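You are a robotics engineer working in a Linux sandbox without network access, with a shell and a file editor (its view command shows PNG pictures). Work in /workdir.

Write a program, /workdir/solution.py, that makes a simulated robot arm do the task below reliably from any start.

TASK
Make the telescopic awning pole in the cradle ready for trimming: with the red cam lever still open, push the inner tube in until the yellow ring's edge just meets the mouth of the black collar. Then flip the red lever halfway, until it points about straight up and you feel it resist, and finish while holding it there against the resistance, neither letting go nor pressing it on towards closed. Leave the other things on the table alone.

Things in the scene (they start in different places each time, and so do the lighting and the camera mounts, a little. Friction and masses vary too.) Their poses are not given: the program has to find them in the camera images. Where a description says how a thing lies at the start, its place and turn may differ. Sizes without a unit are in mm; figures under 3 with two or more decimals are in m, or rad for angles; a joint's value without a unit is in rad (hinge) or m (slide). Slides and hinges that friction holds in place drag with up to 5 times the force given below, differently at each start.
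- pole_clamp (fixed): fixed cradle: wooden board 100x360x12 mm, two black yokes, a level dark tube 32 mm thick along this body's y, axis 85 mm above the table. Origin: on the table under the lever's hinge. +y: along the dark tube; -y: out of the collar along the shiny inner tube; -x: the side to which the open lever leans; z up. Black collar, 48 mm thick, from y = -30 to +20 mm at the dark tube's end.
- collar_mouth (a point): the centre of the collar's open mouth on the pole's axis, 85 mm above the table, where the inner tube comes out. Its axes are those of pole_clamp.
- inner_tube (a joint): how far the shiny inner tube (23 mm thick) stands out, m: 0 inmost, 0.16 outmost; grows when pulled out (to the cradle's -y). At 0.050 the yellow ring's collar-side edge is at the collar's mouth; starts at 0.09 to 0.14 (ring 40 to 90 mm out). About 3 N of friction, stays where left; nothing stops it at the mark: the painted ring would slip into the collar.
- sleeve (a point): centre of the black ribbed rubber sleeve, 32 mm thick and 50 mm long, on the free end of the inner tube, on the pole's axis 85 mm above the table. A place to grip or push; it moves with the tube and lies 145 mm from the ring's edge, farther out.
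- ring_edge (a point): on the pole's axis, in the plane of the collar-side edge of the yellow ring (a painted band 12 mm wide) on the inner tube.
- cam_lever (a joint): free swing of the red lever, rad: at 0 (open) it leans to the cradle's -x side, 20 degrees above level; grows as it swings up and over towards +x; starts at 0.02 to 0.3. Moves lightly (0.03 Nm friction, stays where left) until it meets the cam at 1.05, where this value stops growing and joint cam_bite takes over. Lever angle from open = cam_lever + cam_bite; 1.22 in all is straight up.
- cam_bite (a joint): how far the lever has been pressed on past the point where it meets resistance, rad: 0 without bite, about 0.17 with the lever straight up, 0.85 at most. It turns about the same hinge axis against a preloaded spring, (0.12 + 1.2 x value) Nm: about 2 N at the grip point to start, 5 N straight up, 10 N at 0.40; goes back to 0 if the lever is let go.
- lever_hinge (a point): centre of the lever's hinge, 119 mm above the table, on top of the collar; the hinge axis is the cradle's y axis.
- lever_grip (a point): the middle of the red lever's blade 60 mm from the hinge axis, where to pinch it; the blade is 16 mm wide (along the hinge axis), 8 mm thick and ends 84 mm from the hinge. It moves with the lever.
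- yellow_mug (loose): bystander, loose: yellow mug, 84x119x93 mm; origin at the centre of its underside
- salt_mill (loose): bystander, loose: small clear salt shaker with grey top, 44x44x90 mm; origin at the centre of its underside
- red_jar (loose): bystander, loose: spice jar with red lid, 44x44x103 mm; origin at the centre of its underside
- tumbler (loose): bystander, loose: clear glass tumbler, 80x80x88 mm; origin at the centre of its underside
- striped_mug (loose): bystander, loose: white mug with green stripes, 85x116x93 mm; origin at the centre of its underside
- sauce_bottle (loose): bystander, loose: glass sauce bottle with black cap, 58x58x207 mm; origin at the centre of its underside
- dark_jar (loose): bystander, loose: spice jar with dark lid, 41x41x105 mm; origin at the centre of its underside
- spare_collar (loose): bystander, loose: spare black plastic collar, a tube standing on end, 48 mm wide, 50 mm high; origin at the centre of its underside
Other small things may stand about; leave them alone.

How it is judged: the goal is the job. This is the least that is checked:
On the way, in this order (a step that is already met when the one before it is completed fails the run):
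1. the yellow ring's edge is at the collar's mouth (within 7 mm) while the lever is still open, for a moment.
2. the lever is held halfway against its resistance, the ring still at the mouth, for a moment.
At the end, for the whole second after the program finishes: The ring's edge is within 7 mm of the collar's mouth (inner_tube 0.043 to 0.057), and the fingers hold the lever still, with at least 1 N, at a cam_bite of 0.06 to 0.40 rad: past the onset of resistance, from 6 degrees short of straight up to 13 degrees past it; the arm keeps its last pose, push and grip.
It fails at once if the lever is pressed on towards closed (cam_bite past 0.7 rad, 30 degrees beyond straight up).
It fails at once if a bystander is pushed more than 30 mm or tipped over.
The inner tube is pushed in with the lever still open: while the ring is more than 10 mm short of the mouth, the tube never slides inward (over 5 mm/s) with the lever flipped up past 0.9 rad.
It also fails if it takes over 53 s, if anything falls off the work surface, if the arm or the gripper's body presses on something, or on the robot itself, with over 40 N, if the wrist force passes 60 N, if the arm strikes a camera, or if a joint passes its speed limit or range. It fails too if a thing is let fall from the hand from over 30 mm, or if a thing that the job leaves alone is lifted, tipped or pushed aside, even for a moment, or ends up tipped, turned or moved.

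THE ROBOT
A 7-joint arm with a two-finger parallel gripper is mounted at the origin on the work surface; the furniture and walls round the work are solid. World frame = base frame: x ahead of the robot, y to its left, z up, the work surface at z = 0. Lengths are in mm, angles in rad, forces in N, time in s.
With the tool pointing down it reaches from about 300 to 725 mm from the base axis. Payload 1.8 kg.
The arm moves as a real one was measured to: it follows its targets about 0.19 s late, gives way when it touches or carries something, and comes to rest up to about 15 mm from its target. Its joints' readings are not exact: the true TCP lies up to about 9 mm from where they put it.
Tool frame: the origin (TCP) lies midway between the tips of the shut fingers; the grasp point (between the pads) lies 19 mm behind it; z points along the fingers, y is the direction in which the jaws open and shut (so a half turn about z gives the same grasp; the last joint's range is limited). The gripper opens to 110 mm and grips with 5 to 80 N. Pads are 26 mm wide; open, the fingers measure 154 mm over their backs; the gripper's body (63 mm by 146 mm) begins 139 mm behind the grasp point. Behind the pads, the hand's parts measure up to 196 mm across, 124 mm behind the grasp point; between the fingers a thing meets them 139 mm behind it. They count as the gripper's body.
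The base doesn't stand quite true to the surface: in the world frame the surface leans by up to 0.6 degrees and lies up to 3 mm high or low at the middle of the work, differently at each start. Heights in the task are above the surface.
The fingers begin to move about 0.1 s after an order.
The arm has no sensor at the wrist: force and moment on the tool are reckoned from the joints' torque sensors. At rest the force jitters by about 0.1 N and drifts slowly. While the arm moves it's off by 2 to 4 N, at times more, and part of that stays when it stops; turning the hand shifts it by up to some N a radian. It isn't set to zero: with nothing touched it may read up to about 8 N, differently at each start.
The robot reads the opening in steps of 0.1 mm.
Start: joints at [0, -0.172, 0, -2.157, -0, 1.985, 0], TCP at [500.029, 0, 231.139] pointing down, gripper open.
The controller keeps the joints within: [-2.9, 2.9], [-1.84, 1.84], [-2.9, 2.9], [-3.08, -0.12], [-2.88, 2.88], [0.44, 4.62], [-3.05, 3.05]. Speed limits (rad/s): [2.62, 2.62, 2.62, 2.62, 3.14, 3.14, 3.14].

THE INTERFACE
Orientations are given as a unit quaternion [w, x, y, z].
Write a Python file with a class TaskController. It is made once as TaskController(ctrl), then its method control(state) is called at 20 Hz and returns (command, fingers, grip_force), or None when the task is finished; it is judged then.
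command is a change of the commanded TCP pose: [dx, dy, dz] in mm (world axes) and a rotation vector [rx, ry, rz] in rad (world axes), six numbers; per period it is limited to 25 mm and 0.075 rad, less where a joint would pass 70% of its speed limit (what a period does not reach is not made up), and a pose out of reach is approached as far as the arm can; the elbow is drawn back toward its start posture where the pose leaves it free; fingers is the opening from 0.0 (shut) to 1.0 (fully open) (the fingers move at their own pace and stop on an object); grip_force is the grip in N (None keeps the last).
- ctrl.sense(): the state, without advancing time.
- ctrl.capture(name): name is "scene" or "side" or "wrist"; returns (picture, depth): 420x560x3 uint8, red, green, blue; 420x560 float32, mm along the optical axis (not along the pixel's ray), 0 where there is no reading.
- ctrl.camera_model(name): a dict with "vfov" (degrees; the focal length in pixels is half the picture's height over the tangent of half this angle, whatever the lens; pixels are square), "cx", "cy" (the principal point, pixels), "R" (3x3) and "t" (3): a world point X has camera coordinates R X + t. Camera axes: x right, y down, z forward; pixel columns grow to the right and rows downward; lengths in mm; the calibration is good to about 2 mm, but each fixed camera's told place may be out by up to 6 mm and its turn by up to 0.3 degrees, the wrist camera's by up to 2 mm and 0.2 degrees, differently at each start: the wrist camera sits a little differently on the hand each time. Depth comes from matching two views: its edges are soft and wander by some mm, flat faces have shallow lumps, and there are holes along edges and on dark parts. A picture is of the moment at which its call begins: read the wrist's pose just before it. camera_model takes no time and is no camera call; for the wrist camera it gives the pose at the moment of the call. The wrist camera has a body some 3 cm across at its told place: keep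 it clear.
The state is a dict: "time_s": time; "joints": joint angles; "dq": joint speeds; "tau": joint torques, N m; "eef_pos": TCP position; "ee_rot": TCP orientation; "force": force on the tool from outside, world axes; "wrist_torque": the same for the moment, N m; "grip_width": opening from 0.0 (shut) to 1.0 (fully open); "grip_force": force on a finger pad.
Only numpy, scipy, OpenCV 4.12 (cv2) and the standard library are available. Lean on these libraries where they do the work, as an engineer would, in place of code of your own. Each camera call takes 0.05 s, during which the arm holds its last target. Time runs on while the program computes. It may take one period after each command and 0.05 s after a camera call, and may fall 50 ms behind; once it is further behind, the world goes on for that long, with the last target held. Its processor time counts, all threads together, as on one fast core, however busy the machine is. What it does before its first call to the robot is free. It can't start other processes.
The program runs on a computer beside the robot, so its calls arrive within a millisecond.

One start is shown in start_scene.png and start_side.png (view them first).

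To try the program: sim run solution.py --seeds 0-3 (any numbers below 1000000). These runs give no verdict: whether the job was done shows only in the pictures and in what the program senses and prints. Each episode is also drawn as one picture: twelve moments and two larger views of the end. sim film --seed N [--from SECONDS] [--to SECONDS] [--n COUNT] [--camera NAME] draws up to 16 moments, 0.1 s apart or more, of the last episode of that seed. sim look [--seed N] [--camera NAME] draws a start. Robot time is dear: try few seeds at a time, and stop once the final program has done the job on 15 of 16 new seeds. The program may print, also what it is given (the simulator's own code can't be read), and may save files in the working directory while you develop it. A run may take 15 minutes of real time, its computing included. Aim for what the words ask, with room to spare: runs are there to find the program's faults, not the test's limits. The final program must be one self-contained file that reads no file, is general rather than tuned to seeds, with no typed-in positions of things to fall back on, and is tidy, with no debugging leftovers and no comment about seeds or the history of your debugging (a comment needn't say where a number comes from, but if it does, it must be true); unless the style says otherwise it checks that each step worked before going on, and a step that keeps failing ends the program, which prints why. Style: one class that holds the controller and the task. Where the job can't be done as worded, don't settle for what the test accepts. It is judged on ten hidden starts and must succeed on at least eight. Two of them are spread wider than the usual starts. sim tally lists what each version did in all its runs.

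```bash
cd /workdir; ls -la; sim --help; nproc; python3 -V
```

View /workdir/start_scene.png

View /workdir/start_side.png

```text
total 784
drwxr-xr-x  3 agent agent   4096 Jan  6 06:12 .
drwxr-xr-x 23 root  root    4096 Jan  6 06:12 ..
drwxr-xr-x  2 agent agent   4096 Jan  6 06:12 pics
-rw-r--r--  1 agent agent 387953 Jan  1  1970 start_scene.png
-rw-r--r--  1 agent agent 399601 Jan  1  1970 start_side.png
usage: sim [-h] {run,look,film,tally} ...

positional arguments:
  {run,look,film,tally}

options:
  -h, --help            show this help message and exit
4
Python 3.13.15
```

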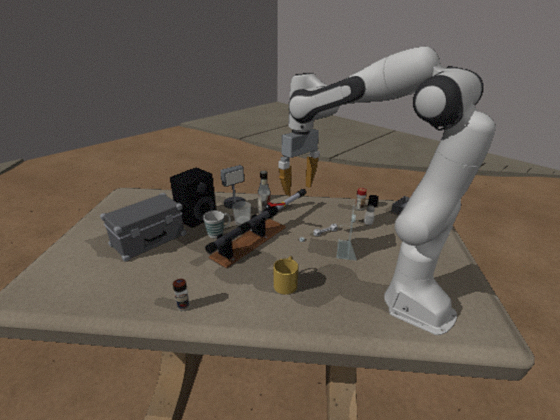

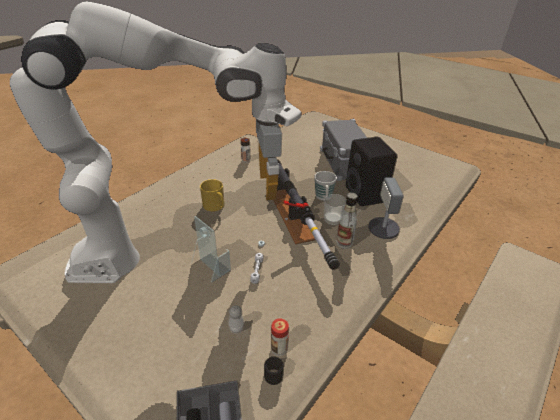

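```bash
cd /workdir; for c in run look film tally; do sim $c --help; done; for s in 0 1 2 3 4 5; do sim look --seed $s; done; ls pics
```

```text
usage: sim run [-h] [--seeds SEEDS] [--film] program

positional arguments:
  program

options:
  -h, --help     show this help message and exit
  --seeds SEEDS
  --film
usage: sim look [-h] [--seed SEED] [--camera CAMERA]

options:
  -h, --help       show this help message and exit
  --seed SEED
  --camera CAMERA
usage: sim film [-h] [--seed SEED] [--from START] [--to STOP] [--n N]
                [--camera CAMERA]

options:
  -h, --help       show this help message and exit
  --seed SEED
  --from START
  --to STOP
  --n N
  --camera CAMERA
usage: sim tally [-h] [program]

positional arguments:
  program

options:
  -h, --help  show this help message and exit
picture: /workdir/pics/look_1.png
picture: /workdir/pics/look_2.png
picture: /workdir/pics/look_3.png
picture: /workdir/pics/look_4.png
picture: /workdir/pics/look_5.png
picture: /workdir/pics/look_6.png
look_1.png
look_2.png
look_3.png
look_4.png
look_5.png
look_6.png
```

```bash
cd /workdir; python3 -c "
import cv2,numpy as np
I=[cv2.imread(f'pics/look_{i}.png') for i in range(1,7)]
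print(I[0].shape)
cv2.imwrite('m.png',np.vstack([np.hstack(I[i:i+2]) for i in (0,2,4)]))"; sim look --seed 0 --camera wrist
```

View /workdir/m.png

```text
(420, 560, 3)
picture: /workdir/pics/look_7.png
```

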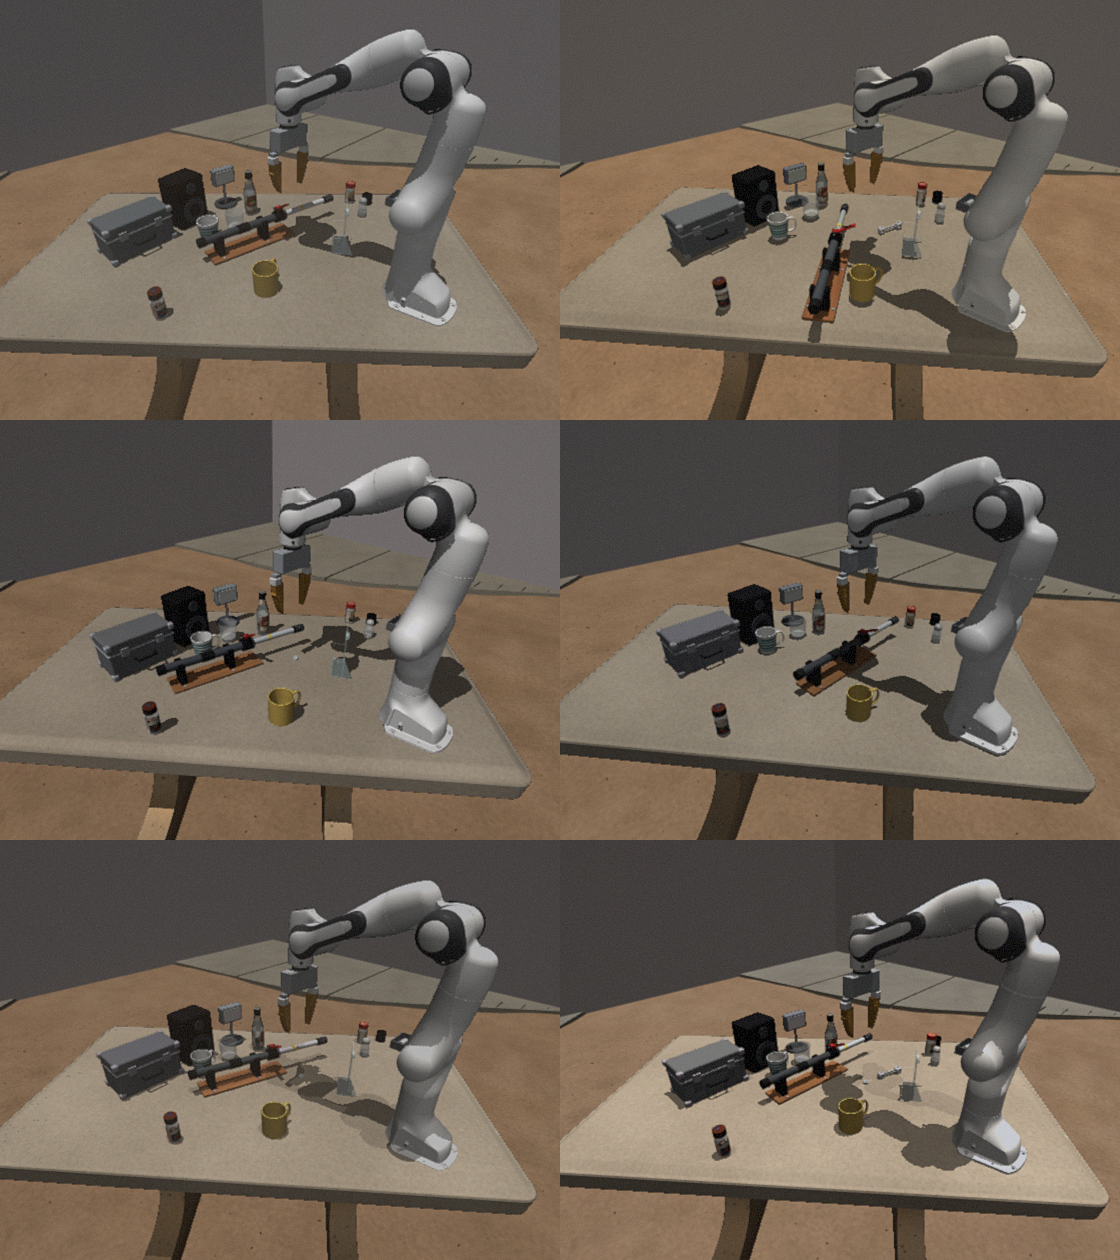

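```bash
cd /workdir; mkdir -p data; cat > probe.py <<'E'
import numpy as np, pickle, time, os
class TaskController:
    def __init__(s, ctrl):
        s.c=ctrl; s.g=s.run(); s.d={}; s.log=[]
    def snap(s,tag,names):
        for n in names:
            st=s.c.sense(); m=s.c.camera_model(n); im,d=s.c.capture(n)
            s.d[tag+n]=(im,d,m,st)
    def run(s):
        s.snap('0',['scene','side','wrist'])
        print(s.c.sense(), s.c.camera_model('wrist'))
        for i in range(20): yield [-2,0,6,0,0,0]
        for i in range(20): yield [0]*6
        s.snap('1',['scene','side','wrist'])
        print(s.c.sense())
        k=len(os.listdir('data'))
        pickle.dump((s.d,s.log),open(f'data/p{time.time_ns()}.pkl','wb'))
    def control(s,st):
        s.log.append(st)
        try: return next(s.g),1.0,None
        except StopIteration: return None
E
sim run probe.py --seeds 0-3; ls data
```

View /workdir/pics/look_7.png

```text
seed 0: ran (3.6 s)
  peaks (forces smoothed over 0.04 s; joint_speed as a share of its limit): {'wrist_N': 1.05, 'joint_speed': 0.11}
  printed:
    {'time_s': 0.15, 'joints': array([-1.61290142e-05, -1.71724948e-01,  4.57202011e-06, -2.15557040e+00,
           -3.70459867e-06,  1.98531233e+00, -1.05317798e-05]), 'dq': array([ 0.00041929,  0.0024586 , -0.0011604 ,  0.0021703 ,  0.0003118 ,
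           -0.00020667, -0.00089306]), 'tau': array([ -1.27116506, -28.85648053,  -1.45051127,  26.09474191,
             0.38777152,   2.37337977,  -0.0871374 ]), 'eef_pos': array([ 5.00620457e+02, -6.94821453e-03,  2.31702096e+02]), 'ee_rot': array([2.09474060e-06, 9.99999731e-01, 1.98819873e-07, 7.33436482e-04]), 'force': array([ 2.09398481,  2.48264402, -3.99364016]), 'wrist_torque': array([ 0.21165864, -0.31891853, -0.07327149]), 'grip_force': 0.0, 'grip_width': 0.9995294117647058} {'vfov': 67.08106621073765, 'cx': 282.3963420400375, 'cy': 210.9646309128874, 'R': array([[ 5.76905814e-04, -9.99999348e-01,  9.85969629e-04],
           [-9.78573512e-01, -3.61536371e-04,  2.05897430e-01],
           [-2.05896939e-01, -1.08362719e-03, -9.78573082e-01]]), 't': array([-26.69827093, 462.54665414, 560.30251974])}
    {'time_s': 2.3, 'joints': array([ 1.16424446e-05, -3.07448290e-01, -2.53183638e-06, -1.99243097e+00,
           -1.36709744e-05,  1.70257856e+00,  1.40645837e-05]), 'dq': array([-6.62257847e-04, -6.02860163e-04, -1.15609592e-03,  1.48321606e-03,
            1.58154429e-03, -1.40692472e-05, -2.19745924e-03]), 'tau': array([ -1.8134924 , -25.5715524 ,  -2.25752031,  27.28143921,
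             0.13008384,   1.68964758,  -0.07248909]), 'eef_pos': array([ 4.68015117e+02, -2.56299458e-04,  3.50661866e+02]), 'ee_rot': array([ 6.29830365e-06,  9.99961298e-01, -1.58236434e-06,  8.79782626e-03]), 'force': array([ 2.22256723,  3.86947326, -5.95756551]), 'wrist_torque': array([ 0.34991287, -0.27305081, -0.07099775]), 'grip_force': 0.0, 'grip_width': 0.9995294117647058}
seed 1: ran (3.6 s)
  peaks (forces smoothed over 0.04 s; joint_speed as a share of its limit): {'wrist_N': 1.08, 'joint_speed': 0.11}
  printed:
    {'time_s': 0.15, 'joints': array([-1.22062499e-05, -1.71722352e-01, -4.75035522e-06, -2.15553550e+00,
           -1.32462683e-05,  1.98531068e+00, -7.61871920e-07]), 'dq': array([-0.00155442, -0.00078658,  0.00087155, -0.00061383, -0.00055573,
           -0.00037844, -0.00106415]), 'tau': array([  2.03202535, -27.25434077,   1.92926963,  25.59436279,
             0.93416151,   2.79292695,  -0.27979121]), 'eef_pos': array([ 5.00634515e+02, -1.21253514e-02,  2.31717170e+02]), 'ee_rot': array([ 5.66496788e-06,  9.99999720e-01, -5.39983665e-06,  7.48765635e-04]), 'force': array([-0.05487861, -3.49057969, -1.05547838]), 'wrist_torque': array([-0.07450363,  0.08452213, -0.27865451]), 'grip_force': 0.0, 'grip_width': 0.9995294117647058} {'vfov': 67.08106621073765, 'cx': 282.3963420400375, 'cy': 210.9646309128874, 'R': array([[ 5.76896596e-04, -9.99999347e-01,  9.86081576e-04],
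           [-9.78572543e-01, -3.61499204e-04,  2.05902033e-01],
           [-2.05901542e-01, -1.08373654e-03, -9.78572113e-01]]), 't': array([-26.69846054, 462.54619842, 560.29971477])}
    {'time_s': 2.3, 'joints': array([-1.91206514e-05, -3.07485627e-01, -3.70517945e-06, -1.99246500e+00,
           -6.46276591e-06,  1.70259899e+00,  1.86342781e-05]), 'dq': array([ 1.83813885e-03,  6.80518909e-04,  3.17424667e-03, -5.47080212e-04,
           -3.44334045e-03,  7.07648222e-05, -9.99540700e-04]), 'tau': array([  1.71676499, -22.89497398,   1.59578416,  25.44618681,
             1.17795162,   1.85489492,  -0.24793592]), 'eef_pos': array([ 4.68011044e+02, -1.27779340e-02,  3.50664760e+02]), 'ee_rot': array([ 2.66398158e-06,  9.99961194e-01, -2.02508664e-05,  8.80969722e-03]), 'force': array([ 0.47466989, -3.01322032, -1.10449967]), 'wrist_torque': array([-0.05257389,  0.10976587, -0.24746024]), 'grip_force': 0.0, 'grip_width': 0.9995294117647058}
seed 2: ran (3.65 s, 0.05 s of it while the program computed)
  peaks (forces smoothed over 0.04 s; joint_speed as a share of its limit): {'wrist_N': 1.07, 'joint_speed': 0.11}
  printed:
    {'time_s': 0.15, 'joints': array([-1.04303979e-05, -1.71734096e-01, -8.15078815e-07, -2.15556990e+00,
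           -1.41512374e-05,  1.98529125e+00, -1.42561860e-05]), 'dq': array([ 0.00187984, -0.00138634, -0.00027053, -0.00460569, -0.00212695,
            0.00100237,  0.00196203]), 'tau': array([ 5.75321124e-02, -2.87869061e+01, -5.99212327e-02,  2.67142670e+01,
            4.90503214e-01,  2.89278784e+00, -2.29855252e-02]), 'eef_pos': array([ 5.00614262e+02, -9.61951203e-03,  2.31705049e+02]), 'ee_rot': array([6.41815607e-06, 9.99999735e-01, 4.35613213e-06, 7.27725815e-04]), 'force': array([-0.20880946, -0.44882923, -3.76636157]), 'wrist_torque': array([ 0.31686753, -0.03125016, -0.00730608]), 'grip_force': 0.0, 'grip_width': 0.9995294117647058} {'vfov': 67.08106621073765, 'cx': 282.3963420400375, 'cy': 210.9646309128874, 'R': array([[ 5.77190236e-04, -9.99999347e-01,  9.85866482e-04],
           [-9.78573670e-01, -3.61836769e-04,  2.05896678e-01],
           [-2.05896187e-01, -1.08358453e-03, -9.78573240e-01]]), 't': array([-26.69938946, 462.55018065, 560.29930609])}
    {'time_s': 2.3, 'joints': array([ 1.12627680e-05, -3.07445001e-01,  1.64510878e-06, -1.99241890e+00,
           -2.73826461e-05,  1.70256418e+00,  1.61764129e-05]), 'dq': array([-0.00043482, -0.00100985, -0.00265174, -0.00168131,  0.00080562,
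            0.00077559,  0.00196049]), 'tau': array([  0.5276856 , -25.17193985,   0.4257934 ,  27.28761618,
             0.54245029,   2.05931997,   0.05740233]), 'eef_pos': array([ 4.68013914e+02, -3.12434029e-03,  3.50664831e+02]), 'ee_rot': array([1.37092874e-05, 9.99961323e-01, 8.83510582e-09, 8.79502838e-03]), 'force': array([ 0.83538821, -1.55246941, -5.1026768 ]), 'wrist_torque': array([0.4459813 , 0.03223346, 0.07841904]), 'grip_force': 0.0, 'grip_width': 0.9995294117647058}
seed 3: ran (3.6 s)
  peaks (forces smoothed over 0.04 s; joint_speed as a share of its limit): {'wrist_N': 1.08, 'joint_speed': 0.11}
  printed:
    {'time_s': 0.15, 'joints': array([-3.17879906e-06, -1.71747257e-01,  2.15398481e-05, -2.15557017e+00,
            3.85134059e-06,  1.98529419e+00, -3.02060452e-06]), 'dq': array([ 0.00099995,  0.00117639, -0.00177998, -0.00030935, -0.00112129,
           -0.00100601, -0.00010758]), 'tau': array([ -0.4769126 , -26.41969836,  -0.64816656,  23.67522244,
             0.69502509,   2.09383018,   0.04458245]), 'eef_pos': array([5.00616502e+02, 9.75166664e-03, 2.31711769e+02]), 'ee_rot': array([7.19263836e-08, 9.99999729e-01, 9.75949809e-06, 7.35638995e-04]), 'force': array([1.42940613, 0.7187908 , 1.57188398]), 'wrist_torque': array([ 0.04229187, -0.16012382,  0.03504615]), 'grip_force': 0.0, 'grip_width': 0.9995294117647058} {'vfov': 67.08106621073765, 'cx': 282.3963420400375, 'cy': 210.9646309128874, 'R': array([[ 5.76764682e-04, -9.99999348e-01,  9.85824059e-04],
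           [-9.78574305e-01, -3.61432413e-04,  2.05893657e-01],
           [-2.05893167e-01, -1.08345428e-03, -9.78573876e-01]]), 't': array([-26.69859505, 462.5478102 , 560.3024152 ])}
    {'time_s': 2.3, 'joints': array([ 1.15180403e-05, -3.07416342e-01, -4.62030656e-06, -1.99239750e+00,
            1.87991644e-06,  1.70255075e+00, -7.06285539e-06]), 'dq': array([ 0.00043619, -0.00161131, -0.00047482,  0.00095327, -0.00034679,
            0.00133105,  0.00138602]), 'tau': array([ 1.59783716e-01, -2.35948827e+01, -1.23328258e-01,  2.51594900e+01,
            9.05902529e-01,  1.54486786e+00, -1.49547192e-02]), 'eef_pos': array([4.68016364e+02, 3.93230312e-03, 3.50660530e+02]), 'ee_rot': array([-1.63210526e-06,  9.99961414e-01,  6.96688824e-06,  8.78468211e-03]), 'force': array([ 1.37833186, -0.38789222, -0.86816482]), 'wrist_torque': array([-0.02361804, -0.01009759, -0.01078182]), 'grip_force': 0.0, 'grip_width': 0.9995294117647058}
seed 0 drawn, picture: /workdir/pics/film_4_0.png
seed 1 drawn, picture: /workdir/pics/film_4_1.png
seed 2 drawn, picture: /workdir/pics/film_4_2.png
seed 3 drawn, picture: /workdir/pics/film_4_3.png
4 run
p1799216014767727357.pkl
p1799216014934891044.pkl
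p1799216014955973800.pkl
p1799216015549150471.pkl
```

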